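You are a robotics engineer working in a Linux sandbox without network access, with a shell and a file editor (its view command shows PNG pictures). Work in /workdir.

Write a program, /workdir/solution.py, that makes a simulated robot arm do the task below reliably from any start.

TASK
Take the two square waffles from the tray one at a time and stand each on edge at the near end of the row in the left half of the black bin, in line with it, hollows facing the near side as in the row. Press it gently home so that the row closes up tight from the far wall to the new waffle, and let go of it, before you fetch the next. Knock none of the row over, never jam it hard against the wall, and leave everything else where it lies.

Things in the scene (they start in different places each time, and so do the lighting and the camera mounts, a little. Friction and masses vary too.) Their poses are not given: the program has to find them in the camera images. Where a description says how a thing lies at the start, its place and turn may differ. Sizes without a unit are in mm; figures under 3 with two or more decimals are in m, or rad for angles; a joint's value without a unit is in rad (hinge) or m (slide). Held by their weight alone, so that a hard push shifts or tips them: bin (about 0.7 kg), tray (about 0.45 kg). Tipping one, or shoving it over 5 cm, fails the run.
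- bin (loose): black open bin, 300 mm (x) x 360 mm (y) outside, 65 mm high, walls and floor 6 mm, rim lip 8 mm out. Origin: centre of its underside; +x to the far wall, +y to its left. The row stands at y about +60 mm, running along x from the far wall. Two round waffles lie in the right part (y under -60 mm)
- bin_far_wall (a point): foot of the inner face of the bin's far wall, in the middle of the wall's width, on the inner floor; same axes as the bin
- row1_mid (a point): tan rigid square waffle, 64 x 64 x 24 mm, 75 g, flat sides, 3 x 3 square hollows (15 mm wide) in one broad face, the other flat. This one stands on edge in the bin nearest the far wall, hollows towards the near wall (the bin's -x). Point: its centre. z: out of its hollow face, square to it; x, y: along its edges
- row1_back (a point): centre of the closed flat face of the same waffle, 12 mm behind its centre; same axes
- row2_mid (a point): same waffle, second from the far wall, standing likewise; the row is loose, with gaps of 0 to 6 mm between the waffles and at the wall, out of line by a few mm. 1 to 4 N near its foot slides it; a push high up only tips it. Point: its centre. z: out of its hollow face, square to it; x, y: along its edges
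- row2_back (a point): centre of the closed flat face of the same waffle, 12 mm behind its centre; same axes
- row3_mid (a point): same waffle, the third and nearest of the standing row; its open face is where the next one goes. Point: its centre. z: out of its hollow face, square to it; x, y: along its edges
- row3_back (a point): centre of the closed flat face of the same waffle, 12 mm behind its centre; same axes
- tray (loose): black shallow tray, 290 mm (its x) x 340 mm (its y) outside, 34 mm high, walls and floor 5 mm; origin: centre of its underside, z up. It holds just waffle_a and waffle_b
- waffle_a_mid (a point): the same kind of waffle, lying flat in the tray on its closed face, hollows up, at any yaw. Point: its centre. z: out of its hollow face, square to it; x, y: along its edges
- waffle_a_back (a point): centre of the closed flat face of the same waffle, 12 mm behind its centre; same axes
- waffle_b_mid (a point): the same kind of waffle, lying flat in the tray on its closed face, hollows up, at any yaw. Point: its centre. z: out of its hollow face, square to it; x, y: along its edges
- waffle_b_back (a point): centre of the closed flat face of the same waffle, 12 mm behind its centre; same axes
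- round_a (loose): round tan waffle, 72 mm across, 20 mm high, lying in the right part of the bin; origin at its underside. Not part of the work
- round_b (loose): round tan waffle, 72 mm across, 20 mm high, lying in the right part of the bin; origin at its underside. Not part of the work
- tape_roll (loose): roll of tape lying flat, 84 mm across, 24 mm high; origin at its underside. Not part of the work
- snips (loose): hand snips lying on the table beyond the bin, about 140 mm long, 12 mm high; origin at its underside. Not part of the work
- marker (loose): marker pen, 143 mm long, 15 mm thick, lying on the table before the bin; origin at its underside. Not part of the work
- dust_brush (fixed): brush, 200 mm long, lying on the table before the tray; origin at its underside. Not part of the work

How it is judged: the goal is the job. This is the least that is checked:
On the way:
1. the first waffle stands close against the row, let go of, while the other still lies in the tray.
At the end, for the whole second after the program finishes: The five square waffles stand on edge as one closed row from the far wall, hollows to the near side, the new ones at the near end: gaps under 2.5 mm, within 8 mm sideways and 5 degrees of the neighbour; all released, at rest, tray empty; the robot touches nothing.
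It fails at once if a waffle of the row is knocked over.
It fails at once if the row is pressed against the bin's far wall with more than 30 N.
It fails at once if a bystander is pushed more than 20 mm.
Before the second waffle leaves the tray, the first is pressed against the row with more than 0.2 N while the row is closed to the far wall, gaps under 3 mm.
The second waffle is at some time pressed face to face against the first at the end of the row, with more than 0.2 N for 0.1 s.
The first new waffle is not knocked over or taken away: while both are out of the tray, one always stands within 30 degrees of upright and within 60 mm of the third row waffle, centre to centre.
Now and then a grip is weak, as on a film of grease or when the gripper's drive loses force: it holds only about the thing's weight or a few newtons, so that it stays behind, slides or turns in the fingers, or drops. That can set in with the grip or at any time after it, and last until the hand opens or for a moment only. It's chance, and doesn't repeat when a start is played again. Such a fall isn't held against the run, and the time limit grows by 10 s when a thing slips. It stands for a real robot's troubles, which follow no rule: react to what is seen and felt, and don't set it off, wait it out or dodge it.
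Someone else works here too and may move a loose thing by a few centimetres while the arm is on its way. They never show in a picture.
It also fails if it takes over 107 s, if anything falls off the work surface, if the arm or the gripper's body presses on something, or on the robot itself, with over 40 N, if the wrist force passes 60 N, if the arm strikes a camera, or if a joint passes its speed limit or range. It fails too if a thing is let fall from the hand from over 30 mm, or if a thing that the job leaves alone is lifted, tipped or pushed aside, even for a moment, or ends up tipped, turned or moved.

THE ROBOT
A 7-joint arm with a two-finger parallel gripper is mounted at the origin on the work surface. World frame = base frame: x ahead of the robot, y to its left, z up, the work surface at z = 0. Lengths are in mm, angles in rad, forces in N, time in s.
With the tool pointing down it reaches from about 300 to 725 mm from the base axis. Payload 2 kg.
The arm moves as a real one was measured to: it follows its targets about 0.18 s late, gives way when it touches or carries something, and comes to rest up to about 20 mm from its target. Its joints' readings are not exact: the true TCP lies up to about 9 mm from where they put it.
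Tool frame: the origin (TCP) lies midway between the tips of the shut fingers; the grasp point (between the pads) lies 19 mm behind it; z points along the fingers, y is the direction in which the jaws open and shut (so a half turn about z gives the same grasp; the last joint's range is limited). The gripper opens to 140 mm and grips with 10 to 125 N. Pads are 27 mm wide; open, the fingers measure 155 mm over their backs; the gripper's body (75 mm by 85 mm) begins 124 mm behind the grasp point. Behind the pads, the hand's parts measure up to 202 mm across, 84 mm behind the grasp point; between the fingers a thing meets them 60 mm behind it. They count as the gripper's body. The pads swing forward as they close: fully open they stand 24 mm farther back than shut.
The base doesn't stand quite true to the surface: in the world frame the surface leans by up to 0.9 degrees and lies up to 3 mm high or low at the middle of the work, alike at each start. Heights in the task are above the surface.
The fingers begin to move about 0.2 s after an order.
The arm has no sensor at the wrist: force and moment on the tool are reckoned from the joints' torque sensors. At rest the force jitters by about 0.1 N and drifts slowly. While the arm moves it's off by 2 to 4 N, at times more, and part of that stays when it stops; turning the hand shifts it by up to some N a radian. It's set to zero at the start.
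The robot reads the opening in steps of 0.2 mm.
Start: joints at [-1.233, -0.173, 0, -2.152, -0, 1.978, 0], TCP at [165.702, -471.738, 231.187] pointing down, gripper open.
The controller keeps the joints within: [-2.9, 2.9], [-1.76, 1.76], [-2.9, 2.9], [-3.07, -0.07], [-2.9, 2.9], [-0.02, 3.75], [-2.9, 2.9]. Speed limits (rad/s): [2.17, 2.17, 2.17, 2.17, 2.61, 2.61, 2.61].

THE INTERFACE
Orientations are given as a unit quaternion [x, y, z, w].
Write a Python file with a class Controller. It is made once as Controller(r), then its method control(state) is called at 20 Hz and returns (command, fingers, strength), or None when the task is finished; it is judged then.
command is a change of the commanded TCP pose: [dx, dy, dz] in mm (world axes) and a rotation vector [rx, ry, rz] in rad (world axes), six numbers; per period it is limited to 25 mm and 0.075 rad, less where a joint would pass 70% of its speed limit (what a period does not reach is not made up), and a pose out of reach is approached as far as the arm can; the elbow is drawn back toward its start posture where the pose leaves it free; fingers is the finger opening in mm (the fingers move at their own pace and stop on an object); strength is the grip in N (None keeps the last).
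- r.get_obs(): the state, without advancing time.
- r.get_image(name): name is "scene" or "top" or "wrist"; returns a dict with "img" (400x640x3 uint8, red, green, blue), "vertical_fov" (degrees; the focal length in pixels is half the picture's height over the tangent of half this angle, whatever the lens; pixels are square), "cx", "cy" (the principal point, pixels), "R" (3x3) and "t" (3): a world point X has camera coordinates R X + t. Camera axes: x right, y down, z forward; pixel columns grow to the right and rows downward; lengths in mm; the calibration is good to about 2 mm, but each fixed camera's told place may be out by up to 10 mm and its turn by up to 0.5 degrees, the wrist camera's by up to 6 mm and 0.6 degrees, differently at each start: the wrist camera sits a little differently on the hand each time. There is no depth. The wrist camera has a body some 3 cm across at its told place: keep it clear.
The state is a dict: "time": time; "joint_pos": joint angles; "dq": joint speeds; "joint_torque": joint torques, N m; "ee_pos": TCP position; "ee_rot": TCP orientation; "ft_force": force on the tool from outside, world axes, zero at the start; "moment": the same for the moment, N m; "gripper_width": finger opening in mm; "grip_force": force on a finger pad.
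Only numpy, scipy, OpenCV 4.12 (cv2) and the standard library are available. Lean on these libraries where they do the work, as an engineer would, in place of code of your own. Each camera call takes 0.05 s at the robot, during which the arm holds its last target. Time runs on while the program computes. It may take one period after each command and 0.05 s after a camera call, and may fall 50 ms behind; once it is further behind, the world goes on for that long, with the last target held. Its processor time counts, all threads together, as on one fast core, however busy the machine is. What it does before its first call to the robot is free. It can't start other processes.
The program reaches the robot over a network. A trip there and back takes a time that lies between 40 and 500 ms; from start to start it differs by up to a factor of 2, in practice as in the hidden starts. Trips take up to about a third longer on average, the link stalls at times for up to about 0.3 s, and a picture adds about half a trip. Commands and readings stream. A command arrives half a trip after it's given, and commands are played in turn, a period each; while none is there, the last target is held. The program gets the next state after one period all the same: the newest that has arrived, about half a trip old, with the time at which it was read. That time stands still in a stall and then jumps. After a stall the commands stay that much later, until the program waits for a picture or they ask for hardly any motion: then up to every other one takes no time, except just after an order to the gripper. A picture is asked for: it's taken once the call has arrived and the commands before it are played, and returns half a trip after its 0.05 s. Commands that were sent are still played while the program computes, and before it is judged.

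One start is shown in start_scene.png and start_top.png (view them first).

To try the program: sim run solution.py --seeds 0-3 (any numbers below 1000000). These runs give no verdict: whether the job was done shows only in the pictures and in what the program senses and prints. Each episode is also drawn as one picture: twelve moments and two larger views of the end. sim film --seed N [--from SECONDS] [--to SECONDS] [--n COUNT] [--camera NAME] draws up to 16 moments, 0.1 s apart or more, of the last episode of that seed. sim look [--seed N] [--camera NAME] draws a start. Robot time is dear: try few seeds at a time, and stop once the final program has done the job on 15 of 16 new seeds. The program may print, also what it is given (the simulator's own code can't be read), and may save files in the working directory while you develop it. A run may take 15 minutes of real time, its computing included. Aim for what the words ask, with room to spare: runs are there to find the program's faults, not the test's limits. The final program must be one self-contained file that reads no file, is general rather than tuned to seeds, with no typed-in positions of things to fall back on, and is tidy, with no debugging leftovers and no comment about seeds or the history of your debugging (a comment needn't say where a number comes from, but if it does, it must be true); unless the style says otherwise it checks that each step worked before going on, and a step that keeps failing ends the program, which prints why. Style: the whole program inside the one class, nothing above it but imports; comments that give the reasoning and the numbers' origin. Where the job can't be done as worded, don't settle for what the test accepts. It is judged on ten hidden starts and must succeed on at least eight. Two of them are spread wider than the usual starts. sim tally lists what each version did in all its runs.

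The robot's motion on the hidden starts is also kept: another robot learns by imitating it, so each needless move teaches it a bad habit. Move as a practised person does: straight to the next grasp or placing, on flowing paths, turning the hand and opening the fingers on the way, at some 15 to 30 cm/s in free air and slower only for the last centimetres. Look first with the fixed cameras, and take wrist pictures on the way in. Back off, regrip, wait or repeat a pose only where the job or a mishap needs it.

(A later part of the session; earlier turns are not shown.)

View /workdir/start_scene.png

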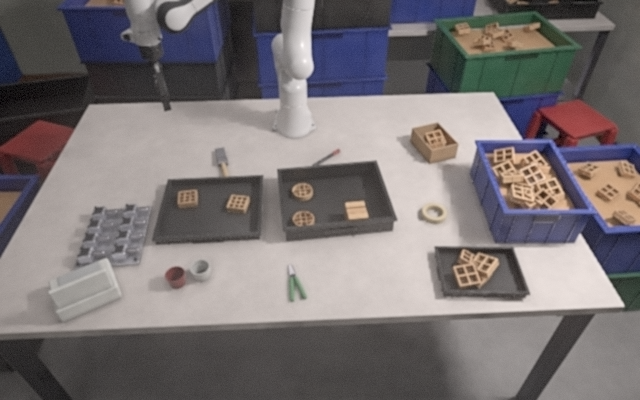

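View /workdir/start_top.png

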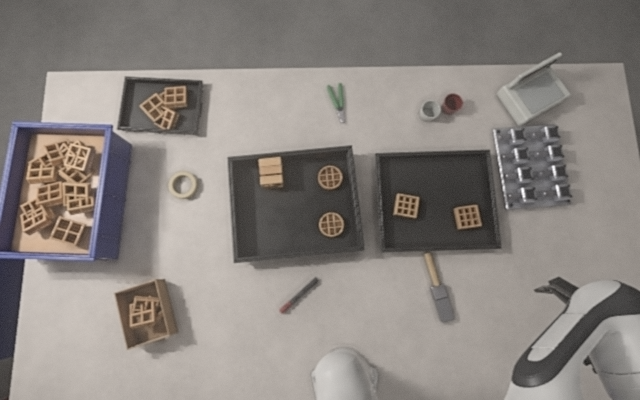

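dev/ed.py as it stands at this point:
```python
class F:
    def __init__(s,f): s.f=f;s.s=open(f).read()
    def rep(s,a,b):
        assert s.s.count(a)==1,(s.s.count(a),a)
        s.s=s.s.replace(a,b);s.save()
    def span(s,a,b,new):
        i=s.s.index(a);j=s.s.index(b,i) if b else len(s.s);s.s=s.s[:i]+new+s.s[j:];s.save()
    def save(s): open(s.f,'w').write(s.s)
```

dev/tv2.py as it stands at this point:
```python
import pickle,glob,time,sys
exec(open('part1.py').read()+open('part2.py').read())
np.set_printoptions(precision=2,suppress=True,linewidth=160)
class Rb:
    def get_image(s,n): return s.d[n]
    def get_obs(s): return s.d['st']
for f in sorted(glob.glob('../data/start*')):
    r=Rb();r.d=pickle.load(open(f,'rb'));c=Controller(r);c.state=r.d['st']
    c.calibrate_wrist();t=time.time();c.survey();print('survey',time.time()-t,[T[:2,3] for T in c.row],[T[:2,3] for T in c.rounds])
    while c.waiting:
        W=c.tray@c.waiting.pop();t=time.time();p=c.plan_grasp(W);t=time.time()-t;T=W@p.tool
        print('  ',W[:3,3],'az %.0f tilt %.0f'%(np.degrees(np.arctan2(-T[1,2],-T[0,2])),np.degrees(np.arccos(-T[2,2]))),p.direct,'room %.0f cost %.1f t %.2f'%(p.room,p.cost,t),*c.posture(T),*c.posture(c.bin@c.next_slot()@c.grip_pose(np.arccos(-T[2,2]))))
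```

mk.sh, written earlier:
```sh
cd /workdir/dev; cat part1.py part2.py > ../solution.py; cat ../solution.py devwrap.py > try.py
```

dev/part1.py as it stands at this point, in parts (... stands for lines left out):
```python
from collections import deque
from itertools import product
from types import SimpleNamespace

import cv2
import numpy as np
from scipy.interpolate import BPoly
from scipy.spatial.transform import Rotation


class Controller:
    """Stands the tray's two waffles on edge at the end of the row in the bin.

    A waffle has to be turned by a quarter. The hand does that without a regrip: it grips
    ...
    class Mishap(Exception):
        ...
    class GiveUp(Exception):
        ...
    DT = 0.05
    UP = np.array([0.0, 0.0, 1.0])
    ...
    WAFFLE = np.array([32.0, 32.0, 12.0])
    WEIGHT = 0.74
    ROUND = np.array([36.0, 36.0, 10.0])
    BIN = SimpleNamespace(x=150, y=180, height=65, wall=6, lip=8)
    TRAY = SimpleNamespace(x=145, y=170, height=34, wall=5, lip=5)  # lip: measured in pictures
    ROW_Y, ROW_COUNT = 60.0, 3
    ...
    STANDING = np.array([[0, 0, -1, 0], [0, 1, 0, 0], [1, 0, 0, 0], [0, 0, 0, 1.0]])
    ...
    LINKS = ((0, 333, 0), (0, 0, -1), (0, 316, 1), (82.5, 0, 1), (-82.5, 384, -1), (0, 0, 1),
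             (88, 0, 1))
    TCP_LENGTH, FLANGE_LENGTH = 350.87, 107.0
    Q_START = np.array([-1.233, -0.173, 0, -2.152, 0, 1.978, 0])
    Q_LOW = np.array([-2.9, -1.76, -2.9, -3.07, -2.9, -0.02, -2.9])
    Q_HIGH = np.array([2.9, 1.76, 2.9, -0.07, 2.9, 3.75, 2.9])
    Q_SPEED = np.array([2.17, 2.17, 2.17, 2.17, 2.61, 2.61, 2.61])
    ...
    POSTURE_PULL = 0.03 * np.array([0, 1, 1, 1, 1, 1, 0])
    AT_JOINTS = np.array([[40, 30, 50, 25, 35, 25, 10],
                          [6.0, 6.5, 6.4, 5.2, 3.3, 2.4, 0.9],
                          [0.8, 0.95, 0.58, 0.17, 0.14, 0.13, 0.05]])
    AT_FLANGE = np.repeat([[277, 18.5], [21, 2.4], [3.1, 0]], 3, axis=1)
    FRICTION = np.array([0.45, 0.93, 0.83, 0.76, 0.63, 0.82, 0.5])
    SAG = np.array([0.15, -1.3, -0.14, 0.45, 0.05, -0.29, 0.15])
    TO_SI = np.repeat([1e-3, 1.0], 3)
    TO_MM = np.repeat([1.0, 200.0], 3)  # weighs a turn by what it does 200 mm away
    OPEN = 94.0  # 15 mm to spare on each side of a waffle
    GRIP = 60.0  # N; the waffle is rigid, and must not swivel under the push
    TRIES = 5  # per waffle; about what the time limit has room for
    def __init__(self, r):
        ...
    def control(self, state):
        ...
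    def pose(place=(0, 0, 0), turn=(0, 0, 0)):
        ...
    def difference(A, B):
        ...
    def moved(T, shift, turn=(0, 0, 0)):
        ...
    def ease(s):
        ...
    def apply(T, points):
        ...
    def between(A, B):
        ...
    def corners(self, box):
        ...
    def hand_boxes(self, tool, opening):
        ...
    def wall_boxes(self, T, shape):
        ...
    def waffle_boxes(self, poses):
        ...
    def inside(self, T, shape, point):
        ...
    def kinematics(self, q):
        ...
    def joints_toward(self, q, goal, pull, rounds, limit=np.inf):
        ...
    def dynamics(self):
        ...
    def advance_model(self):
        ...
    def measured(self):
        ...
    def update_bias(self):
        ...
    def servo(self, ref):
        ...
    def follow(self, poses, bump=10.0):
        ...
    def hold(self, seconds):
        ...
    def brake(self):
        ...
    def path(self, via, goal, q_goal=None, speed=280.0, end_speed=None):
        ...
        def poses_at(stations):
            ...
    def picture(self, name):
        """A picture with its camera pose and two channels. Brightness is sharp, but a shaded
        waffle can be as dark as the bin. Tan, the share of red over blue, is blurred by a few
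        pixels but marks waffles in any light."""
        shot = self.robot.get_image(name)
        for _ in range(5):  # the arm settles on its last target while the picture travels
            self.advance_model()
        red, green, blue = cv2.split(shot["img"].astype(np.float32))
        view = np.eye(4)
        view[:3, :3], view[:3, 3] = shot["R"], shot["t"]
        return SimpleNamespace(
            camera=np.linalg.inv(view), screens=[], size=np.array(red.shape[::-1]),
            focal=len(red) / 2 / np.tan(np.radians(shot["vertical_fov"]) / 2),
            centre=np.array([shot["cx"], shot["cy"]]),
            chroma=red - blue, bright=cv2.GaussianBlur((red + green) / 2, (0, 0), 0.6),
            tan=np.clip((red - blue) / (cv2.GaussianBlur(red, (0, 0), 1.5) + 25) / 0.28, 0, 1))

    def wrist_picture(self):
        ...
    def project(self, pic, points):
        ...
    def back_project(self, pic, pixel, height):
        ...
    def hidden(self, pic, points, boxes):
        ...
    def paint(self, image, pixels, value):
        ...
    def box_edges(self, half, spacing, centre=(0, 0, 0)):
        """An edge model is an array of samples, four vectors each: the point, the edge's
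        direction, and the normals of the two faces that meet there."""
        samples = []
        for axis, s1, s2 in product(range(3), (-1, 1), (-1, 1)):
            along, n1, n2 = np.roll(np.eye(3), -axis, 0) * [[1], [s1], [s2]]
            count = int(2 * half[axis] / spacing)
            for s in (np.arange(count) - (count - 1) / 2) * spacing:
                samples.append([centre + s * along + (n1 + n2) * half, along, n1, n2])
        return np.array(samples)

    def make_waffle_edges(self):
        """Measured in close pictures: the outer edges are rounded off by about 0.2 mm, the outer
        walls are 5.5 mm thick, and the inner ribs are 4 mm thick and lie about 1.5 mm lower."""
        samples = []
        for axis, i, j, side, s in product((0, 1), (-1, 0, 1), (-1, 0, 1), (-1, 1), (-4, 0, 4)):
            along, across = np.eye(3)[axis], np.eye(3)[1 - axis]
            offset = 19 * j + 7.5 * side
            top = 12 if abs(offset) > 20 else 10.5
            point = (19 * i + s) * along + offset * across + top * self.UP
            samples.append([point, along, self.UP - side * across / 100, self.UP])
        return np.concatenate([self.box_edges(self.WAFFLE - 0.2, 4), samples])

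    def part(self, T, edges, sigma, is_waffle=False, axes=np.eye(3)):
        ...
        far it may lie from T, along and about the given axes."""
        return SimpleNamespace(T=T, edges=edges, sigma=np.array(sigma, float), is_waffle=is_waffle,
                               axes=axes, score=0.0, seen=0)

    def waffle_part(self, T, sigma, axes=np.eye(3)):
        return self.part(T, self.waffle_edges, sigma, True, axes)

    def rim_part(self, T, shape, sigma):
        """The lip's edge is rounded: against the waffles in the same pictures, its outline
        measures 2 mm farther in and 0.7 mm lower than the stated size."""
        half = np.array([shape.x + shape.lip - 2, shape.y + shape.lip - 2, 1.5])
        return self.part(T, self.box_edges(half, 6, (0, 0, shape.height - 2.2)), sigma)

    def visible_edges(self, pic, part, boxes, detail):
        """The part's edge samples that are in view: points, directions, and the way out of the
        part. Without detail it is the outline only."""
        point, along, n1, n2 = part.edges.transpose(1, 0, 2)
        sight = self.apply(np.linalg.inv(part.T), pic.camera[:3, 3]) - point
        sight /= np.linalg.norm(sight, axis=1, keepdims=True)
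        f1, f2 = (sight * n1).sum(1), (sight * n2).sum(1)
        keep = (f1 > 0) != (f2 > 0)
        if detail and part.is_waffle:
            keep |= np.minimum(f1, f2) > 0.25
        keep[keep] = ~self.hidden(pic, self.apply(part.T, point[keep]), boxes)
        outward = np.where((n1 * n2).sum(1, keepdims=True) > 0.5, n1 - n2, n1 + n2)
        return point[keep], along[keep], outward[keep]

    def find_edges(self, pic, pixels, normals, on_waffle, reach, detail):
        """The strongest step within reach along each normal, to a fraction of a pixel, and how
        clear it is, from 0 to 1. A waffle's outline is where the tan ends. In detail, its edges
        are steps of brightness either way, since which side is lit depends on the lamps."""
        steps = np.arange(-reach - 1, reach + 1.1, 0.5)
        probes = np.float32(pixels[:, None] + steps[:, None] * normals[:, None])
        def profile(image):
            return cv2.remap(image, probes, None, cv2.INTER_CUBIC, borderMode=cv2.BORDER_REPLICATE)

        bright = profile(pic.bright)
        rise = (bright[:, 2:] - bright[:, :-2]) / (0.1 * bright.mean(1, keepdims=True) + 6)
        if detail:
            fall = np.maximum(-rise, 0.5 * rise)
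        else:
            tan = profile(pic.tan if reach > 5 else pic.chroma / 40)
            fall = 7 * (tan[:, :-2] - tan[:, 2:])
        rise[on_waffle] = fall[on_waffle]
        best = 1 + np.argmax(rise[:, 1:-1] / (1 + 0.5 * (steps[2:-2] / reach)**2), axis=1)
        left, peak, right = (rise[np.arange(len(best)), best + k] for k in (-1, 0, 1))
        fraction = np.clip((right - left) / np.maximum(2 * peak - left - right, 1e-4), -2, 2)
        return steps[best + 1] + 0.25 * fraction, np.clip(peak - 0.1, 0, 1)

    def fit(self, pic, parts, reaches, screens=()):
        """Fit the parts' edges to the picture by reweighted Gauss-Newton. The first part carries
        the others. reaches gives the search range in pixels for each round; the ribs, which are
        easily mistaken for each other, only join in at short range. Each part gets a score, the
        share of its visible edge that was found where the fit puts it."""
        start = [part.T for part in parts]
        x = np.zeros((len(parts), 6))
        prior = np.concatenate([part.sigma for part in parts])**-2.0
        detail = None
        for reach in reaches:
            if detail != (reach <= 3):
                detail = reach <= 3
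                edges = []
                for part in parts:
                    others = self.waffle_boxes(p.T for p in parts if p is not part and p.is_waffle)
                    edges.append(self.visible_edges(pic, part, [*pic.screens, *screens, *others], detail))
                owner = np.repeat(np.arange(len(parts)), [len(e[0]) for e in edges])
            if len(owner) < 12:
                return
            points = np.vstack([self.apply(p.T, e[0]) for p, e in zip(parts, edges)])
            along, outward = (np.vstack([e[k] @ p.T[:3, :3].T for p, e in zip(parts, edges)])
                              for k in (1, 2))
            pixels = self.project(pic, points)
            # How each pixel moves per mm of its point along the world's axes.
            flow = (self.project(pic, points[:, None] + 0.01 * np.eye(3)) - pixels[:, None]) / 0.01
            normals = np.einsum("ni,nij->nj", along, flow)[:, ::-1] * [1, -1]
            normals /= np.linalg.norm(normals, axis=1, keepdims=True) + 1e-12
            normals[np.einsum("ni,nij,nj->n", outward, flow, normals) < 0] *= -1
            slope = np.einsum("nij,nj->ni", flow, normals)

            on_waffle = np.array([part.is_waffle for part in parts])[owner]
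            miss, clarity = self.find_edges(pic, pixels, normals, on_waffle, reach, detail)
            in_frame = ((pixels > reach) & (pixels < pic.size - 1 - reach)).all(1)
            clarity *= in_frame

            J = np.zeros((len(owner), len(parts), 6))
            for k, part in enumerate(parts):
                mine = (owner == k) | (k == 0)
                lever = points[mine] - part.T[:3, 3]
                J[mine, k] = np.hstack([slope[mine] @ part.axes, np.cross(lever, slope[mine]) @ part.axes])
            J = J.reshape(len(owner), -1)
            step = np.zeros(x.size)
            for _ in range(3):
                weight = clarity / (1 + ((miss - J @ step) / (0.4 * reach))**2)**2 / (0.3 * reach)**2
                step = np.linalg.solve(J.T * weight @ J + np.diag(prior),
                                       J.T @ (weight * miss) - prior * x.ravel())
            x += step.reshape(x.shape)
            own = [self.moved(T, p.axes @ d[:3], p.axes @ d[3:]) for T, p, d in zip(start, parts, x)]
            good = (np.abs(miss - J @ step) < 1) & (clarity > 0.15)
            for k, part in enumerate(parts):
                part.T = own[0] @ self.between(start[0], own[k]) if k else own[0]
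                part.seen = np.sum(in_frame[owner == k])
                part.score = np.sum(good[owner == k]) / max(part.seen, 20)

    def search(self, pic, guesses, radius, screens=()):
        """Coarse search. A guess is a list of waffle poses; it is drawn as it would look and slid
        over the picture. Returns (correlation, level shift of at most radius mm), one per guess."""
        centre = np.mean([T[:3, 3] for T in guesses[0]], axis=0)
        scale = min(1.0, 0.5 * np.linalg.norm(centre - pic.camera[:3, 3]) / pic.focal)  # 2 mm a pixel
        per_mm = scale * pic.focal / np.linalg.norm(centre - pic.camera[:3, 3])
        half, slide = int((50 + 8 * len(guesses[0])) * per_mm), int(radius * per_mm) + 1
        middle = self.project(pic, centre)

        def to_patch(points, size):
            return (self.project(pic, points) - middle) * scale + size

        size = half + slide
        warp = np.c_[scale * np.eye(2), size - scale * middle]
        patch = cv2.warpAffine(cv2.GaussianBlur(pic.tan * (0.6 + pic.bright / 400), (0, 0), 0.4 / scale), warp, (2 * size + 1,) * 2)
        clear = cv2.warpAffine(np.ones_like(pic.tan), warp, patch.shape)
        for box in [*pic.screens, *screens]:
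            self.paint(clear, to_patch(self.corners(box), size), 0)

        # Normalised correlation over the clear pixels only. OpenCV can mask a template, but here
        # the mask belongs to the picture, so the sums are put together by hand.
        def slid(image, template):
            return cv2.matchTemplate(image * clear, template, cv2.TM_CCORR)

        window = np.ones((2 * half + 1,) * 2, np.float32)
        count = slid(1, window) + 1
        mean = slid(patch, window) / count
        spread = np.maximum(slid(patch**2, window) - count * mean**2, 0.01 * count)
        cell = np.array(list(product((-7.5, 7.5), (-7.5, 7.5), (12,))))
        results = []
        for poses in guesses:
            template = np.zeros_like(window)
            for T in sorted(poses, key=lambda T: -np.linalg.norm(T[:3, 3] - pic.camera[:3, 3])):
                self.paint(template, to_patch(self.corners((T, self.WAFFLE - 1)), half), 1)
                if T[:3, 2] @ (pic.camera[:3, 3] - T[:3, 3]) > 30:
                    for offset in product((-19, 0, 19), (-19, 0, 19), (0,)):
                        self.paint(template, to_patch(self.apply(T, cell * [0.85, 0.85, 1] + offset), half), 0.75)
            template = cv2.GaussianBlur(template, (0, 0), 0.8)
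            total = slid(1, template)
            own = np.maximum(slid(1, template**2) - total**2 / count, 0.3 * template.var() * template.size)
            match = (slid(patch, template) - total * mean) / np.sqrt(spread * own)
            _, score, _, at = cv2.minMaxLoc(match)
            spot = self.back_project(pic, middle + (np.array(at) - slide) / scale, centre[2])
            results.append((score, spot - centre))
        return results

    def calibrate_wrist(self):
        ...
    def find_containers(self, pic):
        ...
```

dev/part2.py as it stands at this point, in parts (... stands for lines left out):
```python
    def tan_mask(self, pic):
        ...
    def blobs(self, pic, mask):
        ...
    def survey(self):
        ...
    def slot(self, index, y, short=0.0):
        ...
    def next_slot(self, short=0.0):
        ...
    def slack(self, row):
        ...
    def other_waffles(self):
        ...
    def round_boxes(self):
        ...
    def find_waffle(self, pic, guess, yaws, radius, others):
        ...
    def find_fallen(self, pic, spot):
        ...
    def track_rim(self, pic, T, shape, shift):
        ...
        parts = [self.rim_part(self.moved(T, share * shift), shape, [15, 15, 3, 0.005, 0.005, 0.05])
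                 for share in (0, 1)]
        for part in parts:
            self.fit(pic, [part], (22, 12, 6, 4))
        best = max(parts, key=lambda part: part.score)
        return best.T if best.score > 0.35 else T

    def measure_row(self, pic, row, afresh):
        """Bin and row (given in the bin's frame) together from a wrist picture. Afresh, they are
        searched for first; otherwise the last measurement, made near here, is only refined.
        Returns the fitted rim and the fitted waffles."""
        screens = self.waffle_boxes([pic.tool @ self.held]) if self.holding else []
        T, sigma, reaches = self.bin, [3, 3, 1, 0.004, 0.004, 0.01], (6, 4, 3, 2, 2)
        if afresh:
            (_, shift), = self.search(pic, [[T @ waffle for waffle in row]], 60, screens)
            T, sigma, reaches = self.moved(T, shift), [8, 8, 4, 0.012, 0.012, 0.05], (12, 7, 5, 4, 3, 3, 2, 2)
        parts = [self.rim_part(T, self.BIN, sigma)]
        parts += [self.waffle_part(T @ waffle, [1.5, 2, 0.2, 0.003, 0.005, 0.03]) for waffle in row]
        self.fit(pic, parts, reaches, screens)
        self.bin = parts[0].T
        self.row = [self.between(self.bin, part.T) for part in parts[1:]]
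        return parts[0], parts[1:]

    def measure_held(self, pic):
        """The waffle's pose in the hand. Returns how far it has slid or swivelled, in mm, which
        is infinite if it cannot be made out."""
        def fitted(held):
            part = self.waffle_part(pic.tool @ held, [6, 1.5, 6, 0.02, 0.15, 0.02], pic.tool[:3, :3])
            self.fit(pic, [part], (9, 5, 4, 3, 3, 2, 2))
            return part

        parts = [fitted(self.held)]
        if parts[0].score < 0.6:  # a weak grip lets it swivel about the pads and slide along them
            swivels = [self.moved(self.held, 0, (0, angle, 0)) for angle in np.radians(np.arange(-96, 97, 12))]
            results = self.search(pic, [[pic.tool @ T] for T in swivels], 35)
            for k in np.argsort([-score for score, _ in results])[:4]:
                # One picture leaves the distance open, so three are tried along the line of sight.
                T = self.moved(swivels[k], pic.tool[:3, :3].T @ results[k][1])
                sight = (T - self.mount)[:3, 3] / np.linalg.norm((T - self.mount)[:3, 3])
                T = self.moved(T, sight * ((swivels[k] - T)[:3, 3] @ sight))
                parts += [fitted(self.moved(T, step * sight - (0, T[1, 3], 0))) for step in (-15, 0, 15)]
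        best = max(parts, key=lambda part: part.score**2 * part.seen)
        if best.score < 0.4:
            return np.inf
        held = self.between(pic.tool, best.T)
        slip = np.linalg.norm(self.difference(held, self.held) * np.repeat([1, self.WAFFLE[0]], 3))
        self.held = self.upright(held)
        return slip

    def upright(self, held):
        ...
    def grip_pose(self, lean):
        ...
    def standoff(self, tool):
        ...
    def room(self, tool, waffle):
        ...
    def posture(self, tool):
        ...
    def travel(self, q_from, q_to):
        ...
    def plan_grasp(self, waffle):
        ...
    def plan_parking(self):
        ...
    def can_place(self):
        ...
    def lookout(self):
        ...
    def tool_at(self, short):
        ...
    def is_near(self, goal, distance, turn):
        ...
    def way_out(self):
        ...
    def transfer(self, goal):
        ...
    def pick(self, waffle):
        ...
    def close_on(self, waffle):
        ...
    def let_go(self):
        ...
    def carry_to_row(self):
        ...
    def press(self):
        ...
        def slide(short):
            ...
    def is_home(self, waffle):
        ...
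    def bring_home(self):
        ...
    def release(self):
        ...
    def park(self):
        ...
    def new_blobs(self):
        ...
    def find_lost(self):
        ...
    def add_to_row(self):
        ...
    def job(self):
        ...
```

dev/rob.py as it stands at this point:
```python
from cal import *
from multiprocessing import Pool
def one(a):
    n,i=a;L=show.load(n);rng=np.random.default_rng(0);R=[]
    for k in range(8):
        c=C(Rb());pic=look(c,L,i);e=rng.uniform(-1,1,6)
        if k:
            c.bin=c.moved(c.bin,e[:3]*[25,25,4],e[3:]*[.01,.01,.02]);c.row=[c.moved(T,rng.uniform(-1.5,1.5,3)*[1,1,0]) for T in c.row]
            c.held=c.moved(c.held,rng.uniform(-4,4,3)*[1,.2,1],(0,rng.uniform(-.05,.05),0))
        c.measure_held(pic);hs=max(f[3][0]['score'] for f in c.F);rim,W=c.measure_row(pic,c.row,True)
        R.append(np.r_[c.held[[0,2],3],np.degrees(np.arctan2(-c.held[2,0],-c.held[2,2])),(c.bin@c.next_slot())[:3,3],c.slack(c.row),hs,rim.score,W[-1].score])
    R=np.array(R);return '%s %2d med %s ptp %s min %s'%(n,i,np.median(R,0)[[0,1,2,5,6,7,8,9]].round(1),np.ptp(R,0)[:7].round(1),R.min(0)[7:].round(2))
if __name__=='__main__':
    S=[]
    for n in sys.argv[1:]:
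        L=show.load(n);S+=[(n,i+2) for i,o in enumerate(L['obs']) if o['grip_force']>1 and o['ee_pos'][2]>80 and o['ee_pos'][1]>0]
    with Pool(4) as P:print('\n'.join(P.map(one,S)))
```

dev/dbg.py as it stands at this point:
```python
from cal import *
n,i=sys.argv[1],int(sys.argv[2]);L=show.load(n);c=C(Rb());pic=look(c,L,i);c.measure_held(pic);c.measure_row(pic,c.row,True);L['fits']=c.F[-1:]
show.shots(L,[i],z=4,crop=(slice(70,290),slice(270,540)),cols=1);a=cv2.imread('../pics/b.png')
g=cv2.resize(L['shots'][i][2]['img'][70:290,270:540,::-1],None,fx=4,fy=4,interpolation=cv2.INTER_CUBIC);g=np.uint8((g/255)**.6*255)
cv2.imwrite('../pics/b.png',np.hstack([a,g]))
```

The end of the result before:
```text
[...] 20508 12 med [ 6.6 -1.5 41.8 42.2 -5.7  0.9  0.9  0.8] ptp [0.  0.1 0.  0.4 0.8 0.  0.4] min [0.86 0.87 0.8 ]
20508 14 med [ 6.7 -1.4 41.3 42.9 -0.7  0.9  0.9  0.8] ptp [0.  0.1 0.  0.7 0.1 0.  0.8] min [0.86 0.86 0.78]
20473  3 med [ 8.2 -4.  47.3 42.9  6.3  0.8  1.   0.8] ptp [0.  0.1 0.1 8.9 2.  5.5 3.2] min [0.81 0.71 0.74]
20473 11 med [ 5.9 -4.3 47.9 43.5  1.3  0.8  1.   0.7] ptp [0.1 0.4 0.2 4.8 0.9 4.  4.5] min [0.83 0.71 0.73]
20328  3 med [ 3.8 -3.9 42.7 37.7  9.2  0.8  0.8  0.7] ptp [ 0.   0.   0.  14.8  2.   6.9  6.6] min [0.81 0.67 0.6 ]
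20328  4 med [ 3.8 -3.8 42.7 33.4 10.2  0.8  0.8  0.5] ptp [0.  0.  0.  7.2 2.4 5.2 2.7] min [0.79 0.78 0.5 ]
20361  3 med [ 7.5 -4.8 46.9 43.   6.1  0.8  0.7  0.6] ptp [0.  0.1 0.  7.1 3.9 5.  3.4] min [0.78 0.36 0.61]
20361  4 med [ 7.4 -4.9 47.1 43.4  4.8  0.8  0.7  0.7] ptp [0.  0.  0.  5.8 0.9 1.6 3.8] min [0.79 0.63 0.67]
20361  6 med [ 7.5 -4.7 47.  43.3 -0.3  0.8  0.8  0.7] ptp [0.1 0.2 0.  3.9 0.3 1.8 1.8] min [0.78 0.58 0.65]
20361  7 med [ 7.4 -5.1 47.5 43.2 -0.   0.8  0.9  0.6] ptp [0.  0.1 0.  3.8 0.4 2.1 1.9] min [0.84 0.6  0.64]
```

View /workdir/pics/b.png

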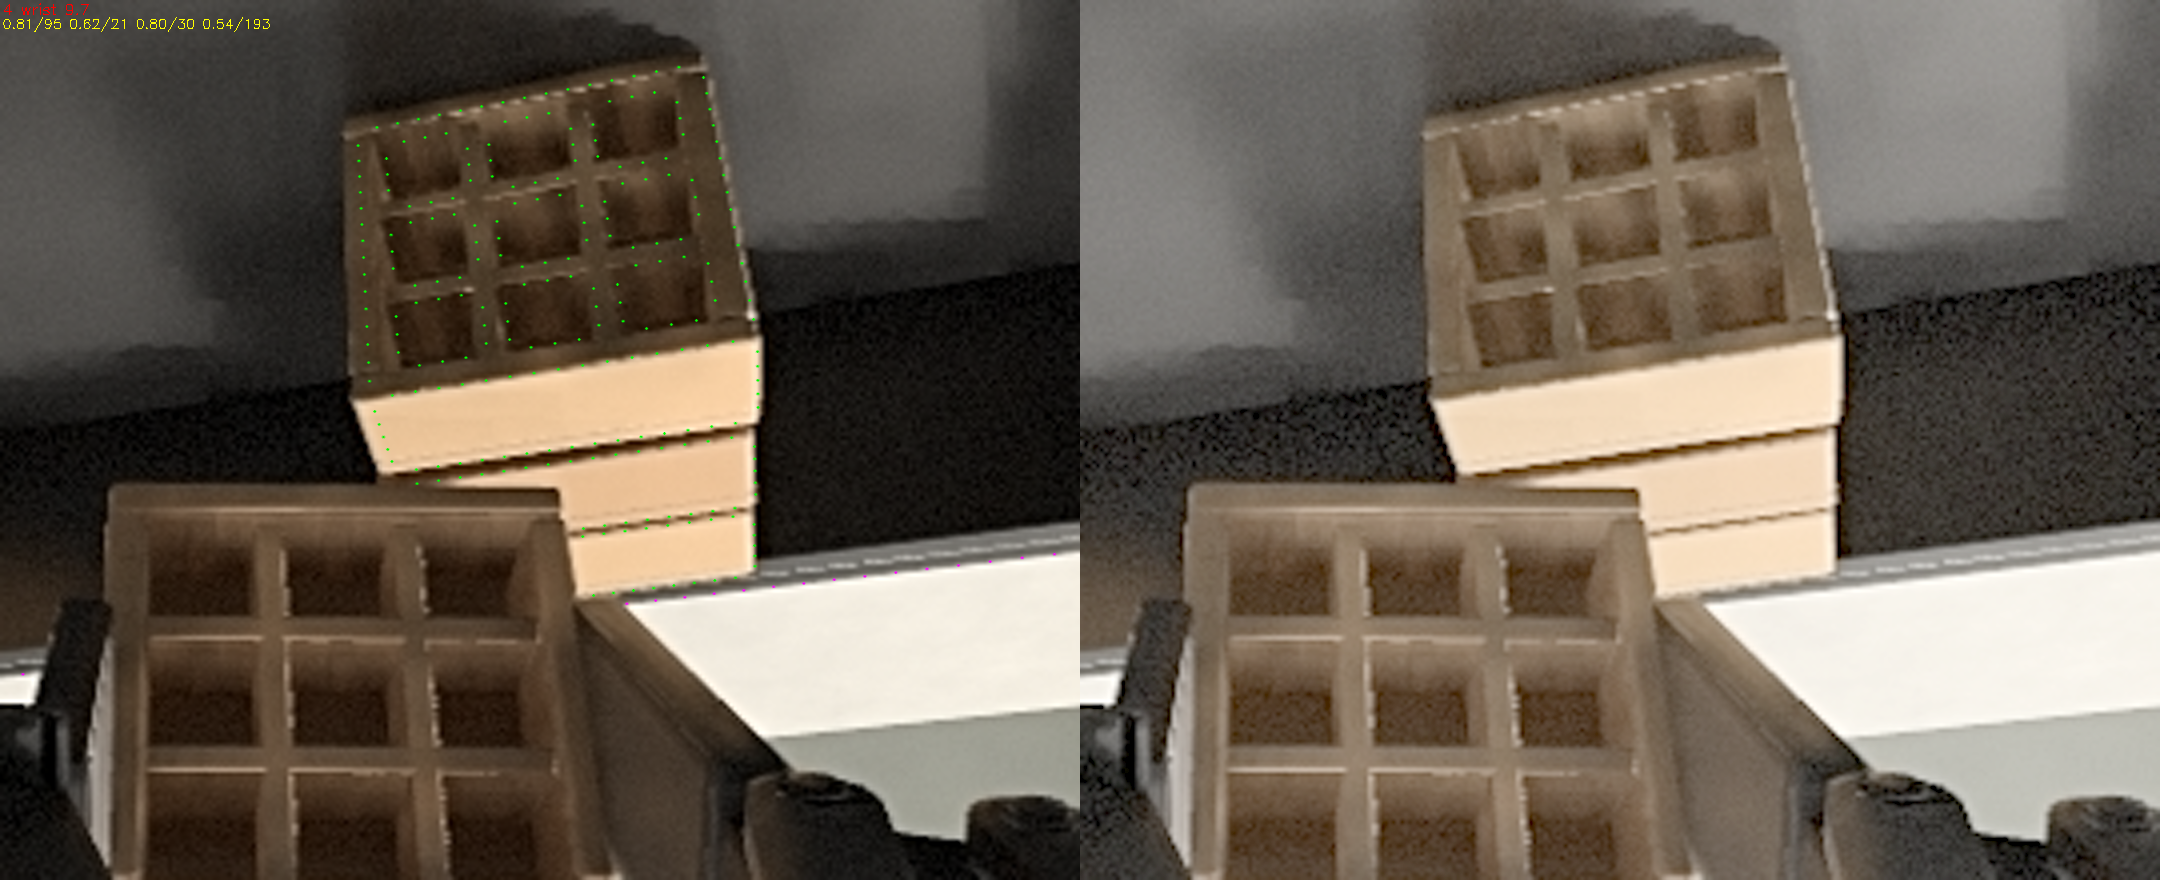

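```bash
cd /workdir/dev; python - <<'E'
from ed import F
f=F('part1.py')
f.span("    def visible_edges","    def find_edges",'''    def visible_edges(self, pic, part, boxes, detail):
        """The part's edge samples that are in view: points, directions, and the way out of the
        part or into its hollow. Without detail it is the outline only."""
        point, along, n1, n2, outward = part.edges.transpose(1, 0, 2)
        sight = self.apply(np.linalg.inv(part.T), pic.camera[:3, 3]) - point
        sight /= np.linalg.norm(sight, axis=1, keepdims=True)
        f1, f2 = (sight * n1).sum(1), (sight * n2).sum(1)
        keep = (f1 > 0) != (f2 > 0)
        if detail and part.is_waffle:
            keep |= np.minimum(f1, f2) > 0.25
        keep[keep] = ~self.hidden(pic, self.apply(part.T, point[keep]), boxes)
        return point[keep], along[keep], outward[keep]

    def draw_edges(self, pic, T, edges):
        """Edge samples at pose T: world points, pixels, outward normals in the picture, and the
        pixels by which each moves along its normal per mm along the world's axes."""
        points, along, outward = self.apply(T, edges[0]), edges[1] @ T[:3, :3].T, edges[2] @ T[:3, :3].T
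        pixels = self.project(pic, points)
        flow = (self.project(pic, points[:, None] + 0.01 * np.eye(3)) - pixels[:, None]) / 0.01
        normals = np.einsum("ni,nij->nj", along, flow)[:, ::-1] * [1, -1]
        normals /= np.linalg.norm(normals, axis=1, keepdims=True) + 1e-12
        normals[np.einsum("ni,nij,nj->n", outward, flow, normals) < 0] *= -1
        return points, pixels, normals, np.einsum("nij,nj->ni", flow, normals)

    def align(self, pic, T, screens):
        """The shift, of up to 8 pixels across and 18 mm in depth, that lays most of a waffle's
        edges on steps of brightness. Trying them all avoids the false fits one rib's width off."""
        edges = self.visible_edges(pic, self.waffle_part(T, 0), [*pic.screens, *screens], True)
        if len(edges[0]) < 12:
            return np.zeros(3)
        level = 0.1 * cv2.blur(pic.bright, (7, 7)) + 6
        gradient = np.dstack(np.gradient(pic.bright)[::-1]) / level[..., None]
        grid = np.array(list(product(range(-8, 9), repeat=2)))
        sight = T[:3, 3] - pic.camera[:3, 3]
        depth = sight @ pic.camera[:3, 2]
        tries = []
        for farther in np.arange(-18, 19, 3):
            shift = sight * farther / depth
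            _, pixels, normals, _ = self.draw_edges(pic, self.moved(T, shift), edges)
            found = cv2.remap(gradient, np.float32(pixels + grid[:, None]), None, cv2.INTER_LINEAR)
            rise = (found * normals).sum(2)
            scores = np.tanh(np.maximum(-rise, 0.5 * rise)).mean(1)
            across = pic.camera[:3, :2] @ grid[scores.argmax()] * (depth + farther) / pic.focal
            tries.append((scores.max(), shift + across))
        return max(tries, key=lambda found: found[0])[1]

''')
f.span("            points = np.vstack([self.apply(p.T, e[0])","            on_waffle =",'''            drawn = [self.draw_edges(pic, part.T, e) for part, e in zip(parts, edges)]
            points, pixels, normals, slope = (np.vstack(a) for a in zip(*drawn))
''')
f.rep("self.UP - side * across / 100, self.UP])","self.UP, self.UP, -side * across])")
f.rep(", along, n1, n2])",", along, n1, n2, n1 + n2])")
f.rep('''four vectors each: the point, the edge's
        direction, and the normals of the two faces that meet there."""''','''five vectors each: the point, the edge's
        direction, the normals of the two faces that meet there, and the way out of the thing."""''')
f.rep("tan = profile(pic.tan if reach > 5 else pic.chroma / 40)","tan = profile(pic.tan)")
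f.rep("chroma=red - blue, ","")
f=F('part2.py')
f.span("    def measure_row","    def measure_held",'''    def measure_row(self, pic, row):
        """Bin and row (given in the bin's frame) together from a wrist picture, starting from the
        last waffle, which is in plain view. Returns that waffle's score; below 0.5, the picture
        is not trusted and nothing is updated."""
        screens = self.waffle_boxes([pic.tool @ self.held]) if self.holding else []
        (_, shift), = self.search(pic, [[self.bin @ T for T in row]], 60, screens)
        starts = [self.bin, self.moved(self.bin, shift)]
        if np.linalg.norm(shift) > 20:  # if someone has moved the bin, it may be turned too
            starts.append(self.track_rim(pic, self.bin, self.BIN, shift))
        fits = []
        for T in starts:
            T = self.moved(T, self.align(pic, T @ row[-1], screens))
            parts = [self.rim_part(T, self.BIN, [4, 4, 3, 0.012, 0.012, 0.02])]
            parts += [self.waffle_part(T @ waffle, [2, 2, 0.2, 0.003, 0.005, 0.04]) for waffle in row]
            self.fit(pic, parts, (3, 3, 3, 2, 2), screens)
            fits.append(parts)
        parts = max(fits, key=lambda parts: parts[-1].score + 0.2 * parts[0].score)
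        if parts[-1].score >= 0.5:
            self.bin = parts[0].T
            self.row = [self.between(self.bin, part.T) for part in parts[1:]]
        return parts[-1].score

''')
f.rep('''        parts = [fitted(self.held)]
        if parts[0].score < 0.6:''','''        aligned = self.moved(self.held, self.align(pic, pic.tool @ self.held, []) @ pic.tool[:3, :3])
        parts = [fitted(aligned, (3, 3, 2, 2)), fitted(self.held)]
        if max(part.score for part in parts) < 0.68:''')
f.rep("def fitted(held):","def fitted(held, reaches=(9, 6, 4, 3, 3, 2, 2)):")
f.rep("(9, 5, 4, 3, 3, 2, 2))","reaches)")
for n in ('rob.py',):
    f=F(n);f.rep("rim,W=c.measure_row(pic,c.row,True)","sc=c.measure_row(pic,c.row);rs=max(c.F[-2:],key=lambda f:f[3][-1]['score'])[3][0]['score']");f.rep("rim.score,W[-1].score","rs,sc")
E
sh mk.sh; time python rob.py 19925 20508 20473 20328 20361
```

```text
19925  3 med [ 5.5 -5.3 47.3 42.7  7.3  0.8  0.7  0.8] ptp [0.  0.  0.  3.4 3.1 1.7 1.8] min [0.83 0.62 0.76]
19925  7 med [ 6.5 -2.9 48.2 43.3  1.   0.8  1.   0.8] ptp [0.  0.1 0.  7.9 0.8 2.1 5.3] min [0.79 0.93 0.72]
20508  3 med [ 8.4 -4.4 47.5 40.7 10.8  0.8  1.   0.9] ptp [0.2 0.6 0.2 1.8 0.1 0.6 1.1] min [0.78 0.94 0.84]
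20508  5 med [ 1.7 -7.3 45.3 42.6  1.4  0.8  0.7  0.8] ptp [0.2 0.6 0.2 3.6 1.8 3.2 3.5] min [0.81 0.71 0.78]
20508 12 med [ 6.6 -1.5 41.8 41.3 -5.6  0.9  0.9  0.8] ptp [0.  0.1 0.2 4.8 2.6 2.  2.4] min [0.85 0.69 0.81]
20508 14 med [ 6.7 -1.4 41.3 42.9 -0.8  0.9  0.9  0.8] ptp [0.  0.  0.1 0.5 0.7 0.  0.5] min [0.86 0.85 0.78]
20473  3 med [ 8.2 -3.9 47.2 40.6  7.   0.8  0.9  0.8] ptp [0.1 0.3 0.1 4.5 0.5 3.1 3.7] min [0.81 0.72 0.78]
20473 11 med [ 5.9 -4.3 47.9 42.  -1.3  0.8  1.   0.8] ptp [0.1 0.3 0.1 7.3 0.9 4.7 8.4] min [0.82 0.76 0.75]
20328  3 med [ 3.8 -3.9 42.7 41.   4.9  0.8  0.7  0.8] ptp [0.  0.1 0.  2.8 0.8 2.8 3.6] min [0.82 0.51 0.73]
20328  4 med [ 3.8 -3.8 42.7 40.6  7.7  0.8  0.7  0.8] ptp [0.  0.  0.1 7.9 2.1 2.7 4.8] min [0.8  0.53 0.75]
20361  3 med [ 7.5 -4.8 46.9 41.2  4.3  0.8  0.5  0.6] ptp [ 0.   0.   0.  13.8  1.9 11.6  2.8] min [0.77 0.44 0.56]
20361  4 med [ 7.4 -4.9 47.1 39.6  7.2  0.8  0.7  0.7] ptp [0.  0.1 0.  7.2 2.6 4.  3.4] min [0.79 0.67 0.6 ]
20361  6 med [ 7.6 -4.6 46.9 39.   1.5  0.8  0.8  0.6] ptp [0.1 0.2 0.  8.4 2.6 4.7 2.6] min [0.79 0.7  0.62]
20361  7 med [ 7.4 -5.1 47.5 38.9  1.6  0.8  0.8  0.6] ptp [ 0.   0.1  0.  18.3  2.9 10.5  5.5] min [0.84 0.68 0.6 ]

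real	0m20.898s
user	1m5.838s
sys	0m1.179s
```

```bash
cd /workdir/dev; python - <<'E'
from ed import F
f=F('part1.py')
f.span("    def part(","    def rim_part",'''    def part(self, T, edges, sigma, axes=np.eye(3), is_waffle=False, reach=np.inf):
        """Something to fit: a waffle, or a black thing before a bright ground. sigma says how
        far it may lie from T, along and about the axes; reach caps its search, in pixels."""
        return SimpleNamespace(T=T, edges=edges, sigma=np.array(sigma, float), axes=axes,
                               is_waffle=is_waffle, reach=reach, score=0.0, seen=0)

    def waffle_part(self, T, sigma, **options):
        return self.part(T, self.waffle_edges, sigma, is_waffle=True, **options)

''')
f.span("    def find_edges","    def search(",'''    def find_edges(self, pic, pixels, normals, is_waffle, reach):
        """The strongest step within reach along each normal, to a fraction of a pixel, and how
        clear it is, from 0 to 1. From afar, a waffle's outline is where the tan ends. Close by,
        its edges are steps of brightness either way, as the lamps decide which side is lit."""
        steps = np.arange(-reach - 1, reach + 1.1, 0.5)
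        probes = np.float32(pixels[:, None] + steps[:, None] * normals[:, None])
        by_colour = is_waffle and reach > 3
        profile = cv2.remap(pic.tan if by_colour else pic.bright, probes, None, cv2.INTER_CUBIC,
                            borderMode=cv2.BORDER_REPLICATE)
        rise = profile[:, 2:] - profile[:, :-2]
        if by_colour:
            rise *= -7
        else:
            rise /= 0.1 * profile.mean(1, keepdims=True) + 6
            rise = np.maximum(-rise, 0.5 * rise) if is_waffle else rise
        best = 1 + np.argmax(rise[:, 1:-1] / (1 + 0.5 * (steps[2:-2] / reach)**2), axis=1)
        left, peak, right = (rise[np.arange(len(best)), best + k] for k in (-1, 0, 1))
        fraction = np.clip((right - left) / np.maximum(2 * peak - left - right, 1e-4), -2, 2)
        return steps[best + 1] + 0.25 * fraction, np.clip(peak - 0.1, 0, 1)

    def fit(self, pic, parts, reaches, screens=()):
        """Fit the parts' edges to the picture by reweighted Gauss-Newton. The first part carries
        the others. reaches gives the search range in pixels for each round; the ribs, which are
        easily mistaken for each other, only join in from 3 down. Each part gets a score, the
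        share of its visible edge that was found where the fit puts it."""
        start = [part.T for part in parts]
        x = np.zeros((len(parts), 6))
        prior = np.concatenate([part.sigma for part in parts])**-2.0
        edges = {}
        for wide in reaches:
            rows = []
            for k, part in enumerate(parts):
                reach = min(wide, part.reach)
                if (k, reach <= 3) not in edges:
                    others = self.waffle_boxes(p.T for p in parts if p is not part and p.is_waffle)
                    edges[k, reach <= 3] = self.visible_edges(
                        pic, part, [*pic.screens, *screens, *others], reach <= 3)
                points, pixels, normals, slope = self.draw_edges(pic, part.T, edges[k, reach <= 3])
                seen = ((pixels > reach) & (pixels < pic.size - 1 - reach)).all(1)
                part.seen = seen.sum()
                if part.seen:
                    miss, clarity = self.find_edges(pic, pixels[seen], normals[seen], part.is_waffle, reach)
                    J = np.zeros((part.seen, len(parts), 6))
                    for j in {0, k}:
                        turn = np.cross(points[seen] - parts[j].T[:3, 3], slope[seen])
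                        J[:, j] = np.hstack([slope[seen] @ parts[j].axes, turn @ parts[j].axes])
                    rows.append((J.reshape(part.seen, -1), miss, clarity,
                                 np.full(part.seen, reach), np.full(part.seen, k)))
            if not rows:
                return
            J, miss, clarity, reach, owner = (np.concatenate(column) for column in zip(*rows))
            step = np.zeros(x.size)
            for _ in range(3):
                weight = clarity / (0.3 * reach)**2 / (1 + ((miss - J @ step) / (0.4 * reach))**2)**2
                step = np.linalg.solve(J.T * weight @ J + np.diag(prior),
                                       J.T @ (weight * miss) - prior * x.ravel())
            x += step.reshape(x.shape)
            own = [self.moved(T, p.axes @ d[:3], p.axes @ d[3:]) for T, p, d in zip(start, parts, x)]
            good = (np.abs(miss - J @ step) < 1) & (clarity > 0.15)
            for k, part in enumerate(parts):
                part.T = own[0] @ self.between(start[0], own[k]) if k else own[0]
                part.score = np.sum(good[owner == k]) / max(part.seen, 20)

''')
f=F('part2.py')
f.rep("0.02], pic.tool[:3, :3])","0.02], axes=pic.tool[:3, :3])")
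f.rep('''            parts += [self.waffle_part(T @ waffle, [2, 2, 0.2, 0.003, 0.005, 0.04]) for waffle in row]
            self.fit(pic, parts, (3, 3, 3, 2, 2), screens)''','''            parts += [self.waffle_part(T @ waffle, [2, 2, 0.2, 0.003, 0.005, 0.04], reach=3)
                      for waffle in row]
            self.fit(pic, parts, (9, 7, 5, 3, 2, 2), screens)''')
f.rep("[4, 4, 3, 0.012, 0.012, 0.02]","[4, 4, 3, 0.015, 0.015, 0.02]")
E
sh mk.sh; python rob.py 19925 20508 20473 20328 20361; sed -i 's/c.row,True)/c.row)/; s/c.F\[-1:\]/[max(c.F[-2:],key=lambda f:f[3][-1]["score"])]/; s/z=4,crop=(slice(70,290),slice(270,540))/z=2,crop=(slice(0,400),slice(0,640))/; s/np.hstack/np.vstack/; s/\[70:290,270:540,::-1\],None,fx=4,fy=4/[...,::-1],None,fx=2,fy=2/' dbg.py; python dbg.py 20361 7
```

View /workdir/pics/b.png

```text
19925  3 med [ 5.5 -5.3 47.3 42.9  7.8  0.8  0.9  0.8] ptp [0.  0.  0.  0.2 1.4 0.  0.2] min [0.83 0.93 0.78]
19925  7 med [ 6.5 -2.9 48.2 43.3  0.9  0.8  1.   0.8] ptp [0.  0.1 0.  0.3 0.8 0.  0.3] min [0.79 0.95 0.76]
20508  3 med [ 8.4 -4.4 47.5 42.   9.2  0.8  0.7  0.8] ptp [0.2 0.6 0.2 1.8 1.1 0.5 1.3] min [0.78 0.51 0.84]
20508  5 med [ 1.7 -7.3 45.3 42.6  0.7  0.8  1.   0.8] ptp [0.2 0.6 0.2 0.4 1.2 0.1 0.3] min [0.81 0.97 0.82]
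20508 12 med [ 6.6 -1.5 41.8 43.2 -2.4  0.9  0.8  0.8] ptp [0.  0.1 0.2 5.3 1.8 1.2 5.7] min [0.85 0.69 0.77]
20508 14 med [ 6.7 -1.4 41.3 42.9 -0.6  0.9  0.9  0.8] ptp [0.  0.  0.1 0.6 0.7 0.  0.6] min [0.86 0.68 0.78]
20473  3 med [ 8.2 -3.9 47.2 41.5  7.   0.8  1.   0.8] ptp [0.1 0.3 0.1 7.9 1.7 5.3 2.5] min [0.81 0.72 0.71]
20473 11 med [ 5.9 -4.3 47.9 43.4  1.7  0.8  1.   0.7] ptp [0.1 0.3 0.1 0.9 0.1 0.2 0.7] min [0.82 0.9  0.74]
20328  3 med [ 3.8 -3.9 42.7 41.1  6.2  0.8  0.7  0.8] ptp [0.  0.1 0.  6.8 1.4 2.5 5.5] min [0.82 0.51 0.7 ]
20328  4 med [ 3.8 -3.8 42.7 40.2  8.3  0.8  0.7  0.8] ptp [0.  0.  0.1 8.3 3.2 2.5 5.5] min [0.8  0.58 0.75]
20361  3 med [ 7.5 -4.8 46.9 42.9  4.1  0.8  0.6  0.7] ptp [0.  0.  0.  7.3 1.7 3.1 3.8] min [0.77 0.47 0.63]
20361  4 med [ 7.4 -4.9 47.1 40.2  5.7  0.8  0.7  0.7] ptp [0.  0.1 0.  4.9 2.9 4.  3.5] min [0.79 0.63 0.58]
20361  6 med [ 7.6 -4.6 46.9 40.1  0.3  0.8  0.8  0.7] ptp [0.1 0.2 0.  8.5 2.3 5.5 3. ] min [0.79 0.63 0.65]
20361  7 med [ 7.4 -5.1 47.5 39.8  2.   0.8  0.7  0.6] ptp [0.  0.1 0.  6.4 2.2 3.8 3.1] min [0.84 0.63 0.63]
```

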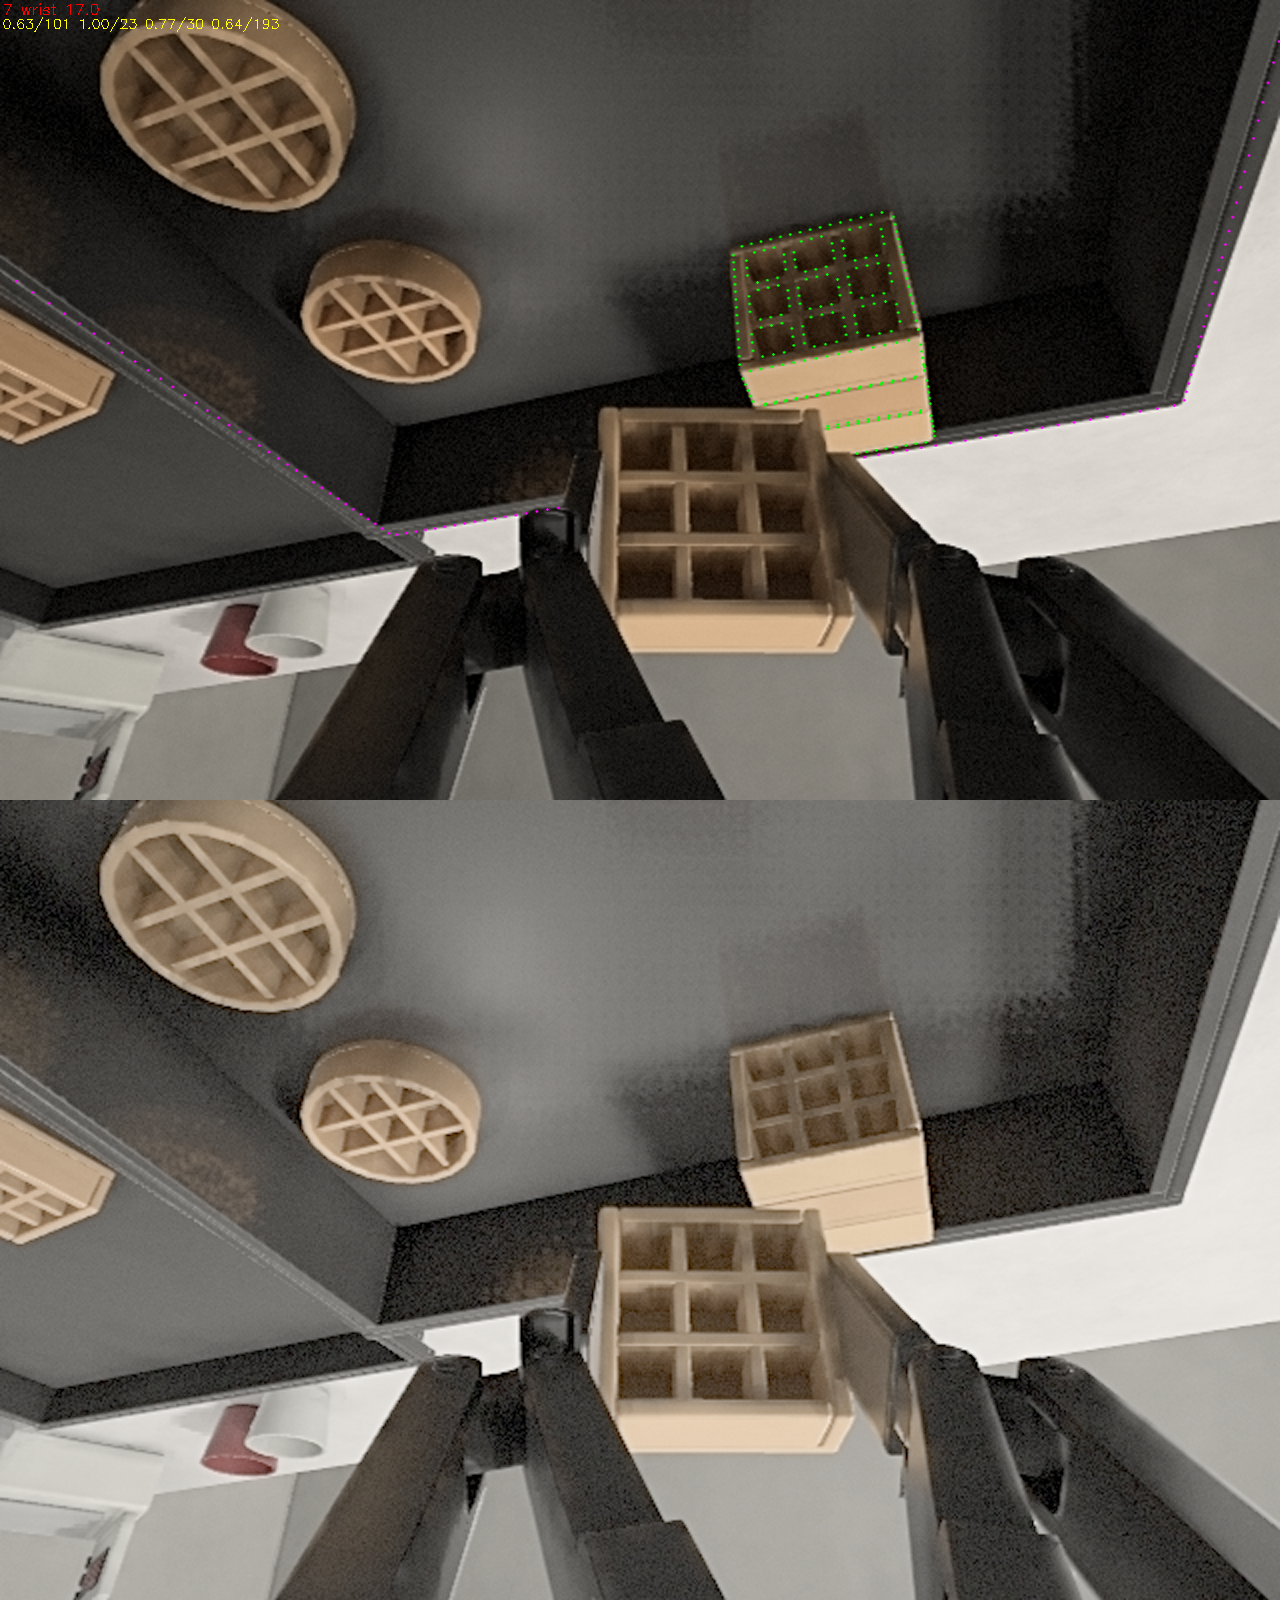

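```bash
cd /workdir/dev; python - <<'E'
from ed import F
f=F('part1.py')
f.rep('''            rise = np.maximum(-rise, 0.5 * rise) if is_waffle else rise
''','''            if is_waffle:
                rise = np.maximum(-rise, 0.5 * rise)
            else:  # only where the bright table lies beyond, not on the ridges of a rim
                beyond = maximum_filter1d(profile, 5, origin=-2)[:, 2:]
                rise *= np.clip(5 * beyond / pic.table - 2, 0, 1)
''')
f.rep("            bright=cv2","            table=np.percentile(red[::4, ::4], 97), bright=cv2")
f.rep("from scipy.spatial","from scipy.ndimage import maximum_filter1d\nfrom scipy.spatial")
E
sh mk.sh; python rob.py 19925 20508 20473 20328 20361; python tv2.py | grep surv
```

```text
19925  3 med [ 5.5 -5.3 47.3 44.1  6.   0.8  0.7  0.8] ptp [0.  0.  0.  0.7 1.2 0.1 0.6] min [0.83 0.68 0.79]
19925  7 med [ 6.5 -2.9 48.2 43.5  1.3  0.8  0.6  0.8] ptp [0.  0.1 0.  2.4 0.5 0.7 1.7] min [0.79 0.61 0.76]
20508  3 med [ 8.4 -4.4 47.5 43.   9.8  0.8  0.8  0.8] ptp [0.2 0.6 0.2 2.  1.7 0.6 1.3] min [0.78 0.76 0.84]
20508  5 med [ 1.7 -7.3 45.3 42.9  0.9  0.8  0.8  0.8] ptp [0.2 0.6 0.2 0.5 1.3 0.2 0.3] min [0.81 0.78 0.82]
20508 12 med [ 6.6 -1.5 41.8 43.1 -0.4  0.9  0.5  0.8] ptp [0.  0.1 0.2 5.3 1.2 0.9 6. ] min [0.85 0.47 0.78]
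20508 14 med [ 6.7 -1.4 41.3 43.1 -0.7  0.9  0.7  0.8] ptp [0.  0.  0.1 1.  0.8 0.1 0.9] min [0.86 0.72 0.78]
20473  3 med [ 8.2 -3.9 47.2 42.9  6.4  0.8  1.   0.8] ptp [0.1 0.3 0.1 1.2 0.2 0.4 0.8] min [0.81 1.   0.75]
20473 11 med [ 5.9 -4.3 47.9 43.4  1.7  0.8  1.   0.8] ptp [0.1 0.3 0.1 1.1 0.1 0.3 0.9] min [0.82 0.98 0.74]
20328  3 med [ 3.8 -3.9 42.7 40.4  9.4  0.8  0.8  0.8] ptp [0.  0.1 0.  7.2 0.6 2.1 4.5] min [0.82 0.61 0.76]
20328  4 med [ 3.8 -3.8 42.7 40.1  9.3  0.8  0.6  0.8] ptp [0.  0.  0.1 8.4 2.5 2.7 5.1] min [0.8  0.45 0.75]
20361  3 med [ 7.5 -4.8 46.9 43.1  3.5  0.8  0.5  0.7] ptp [0.  0.  0.  1.1 0.1 0.6 0.5] min [0.77 0.54 0.66]
20361  4 med [ 7.4 -4.9 47.1 41.7  4.3  0.8  0.6  0.8] ptp [0.  0.1 0.  1.1 0.1 0.9 0.7] min [0.79 0.56 0.73]
20361  6 med [ 7.6 -4.6 46.9 41.4 -1.   0.8  0.6  0.7] ptp [0.1 0.2 0.  3.3 0.3 2.8 1.1] min [0.79 0.54 0.68]
20361  7 med [ 7.4 -5.1 47.5 43.4 -0.2  0.8  0.6  0.6] ptp [0.  0.1 0.  1.4 0.2 0.6 0.8] min [0.84 0.55 0.64]
survey 0.5521221160888672 [array([129.85,  58.75]), array([102.01,  64.35]), array([72.34, 61.07])] [array([  83.37, -112.04]), array([ -59.49, -109.53])]
survey 0.5379903316497803 [array([130.6 ,  64.22]), array([102.19,  58.71]), array([75.27, 61.7 ])] [array([  72.92, -112.4 ]), array([ -77.84, -112.18])]
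survey 0.5345346927642822 [array([130.03,  60.06]), array([106.1 ,  60.42]), array([75.33, 60.44])] [array([  49.23, -120.95]), array([ -57.56, -111.11])]
survey 0.5342514514923096 [array([130.09,  63.59]), array([104.78,  62.97]), array([74.97, 64.04])] [array([  50.4 , -111.49]), array([ -77.8 , -118.23])]
survey 0.5243158340454102 [array([130.1 ,  60.93]), array([99.65, 62.51]), array([74.55, 62.89])] [array([  53.78, -112.51]), array([ -45.68, -112.12])]
survey 0.5028674602508545 [array([128.23,  59.23]), array([98.71, 62.46]), array([75.17, 59.5 ])] [array([  76.85, -116.19]), array([ -80.96, -116.6 ])]
```

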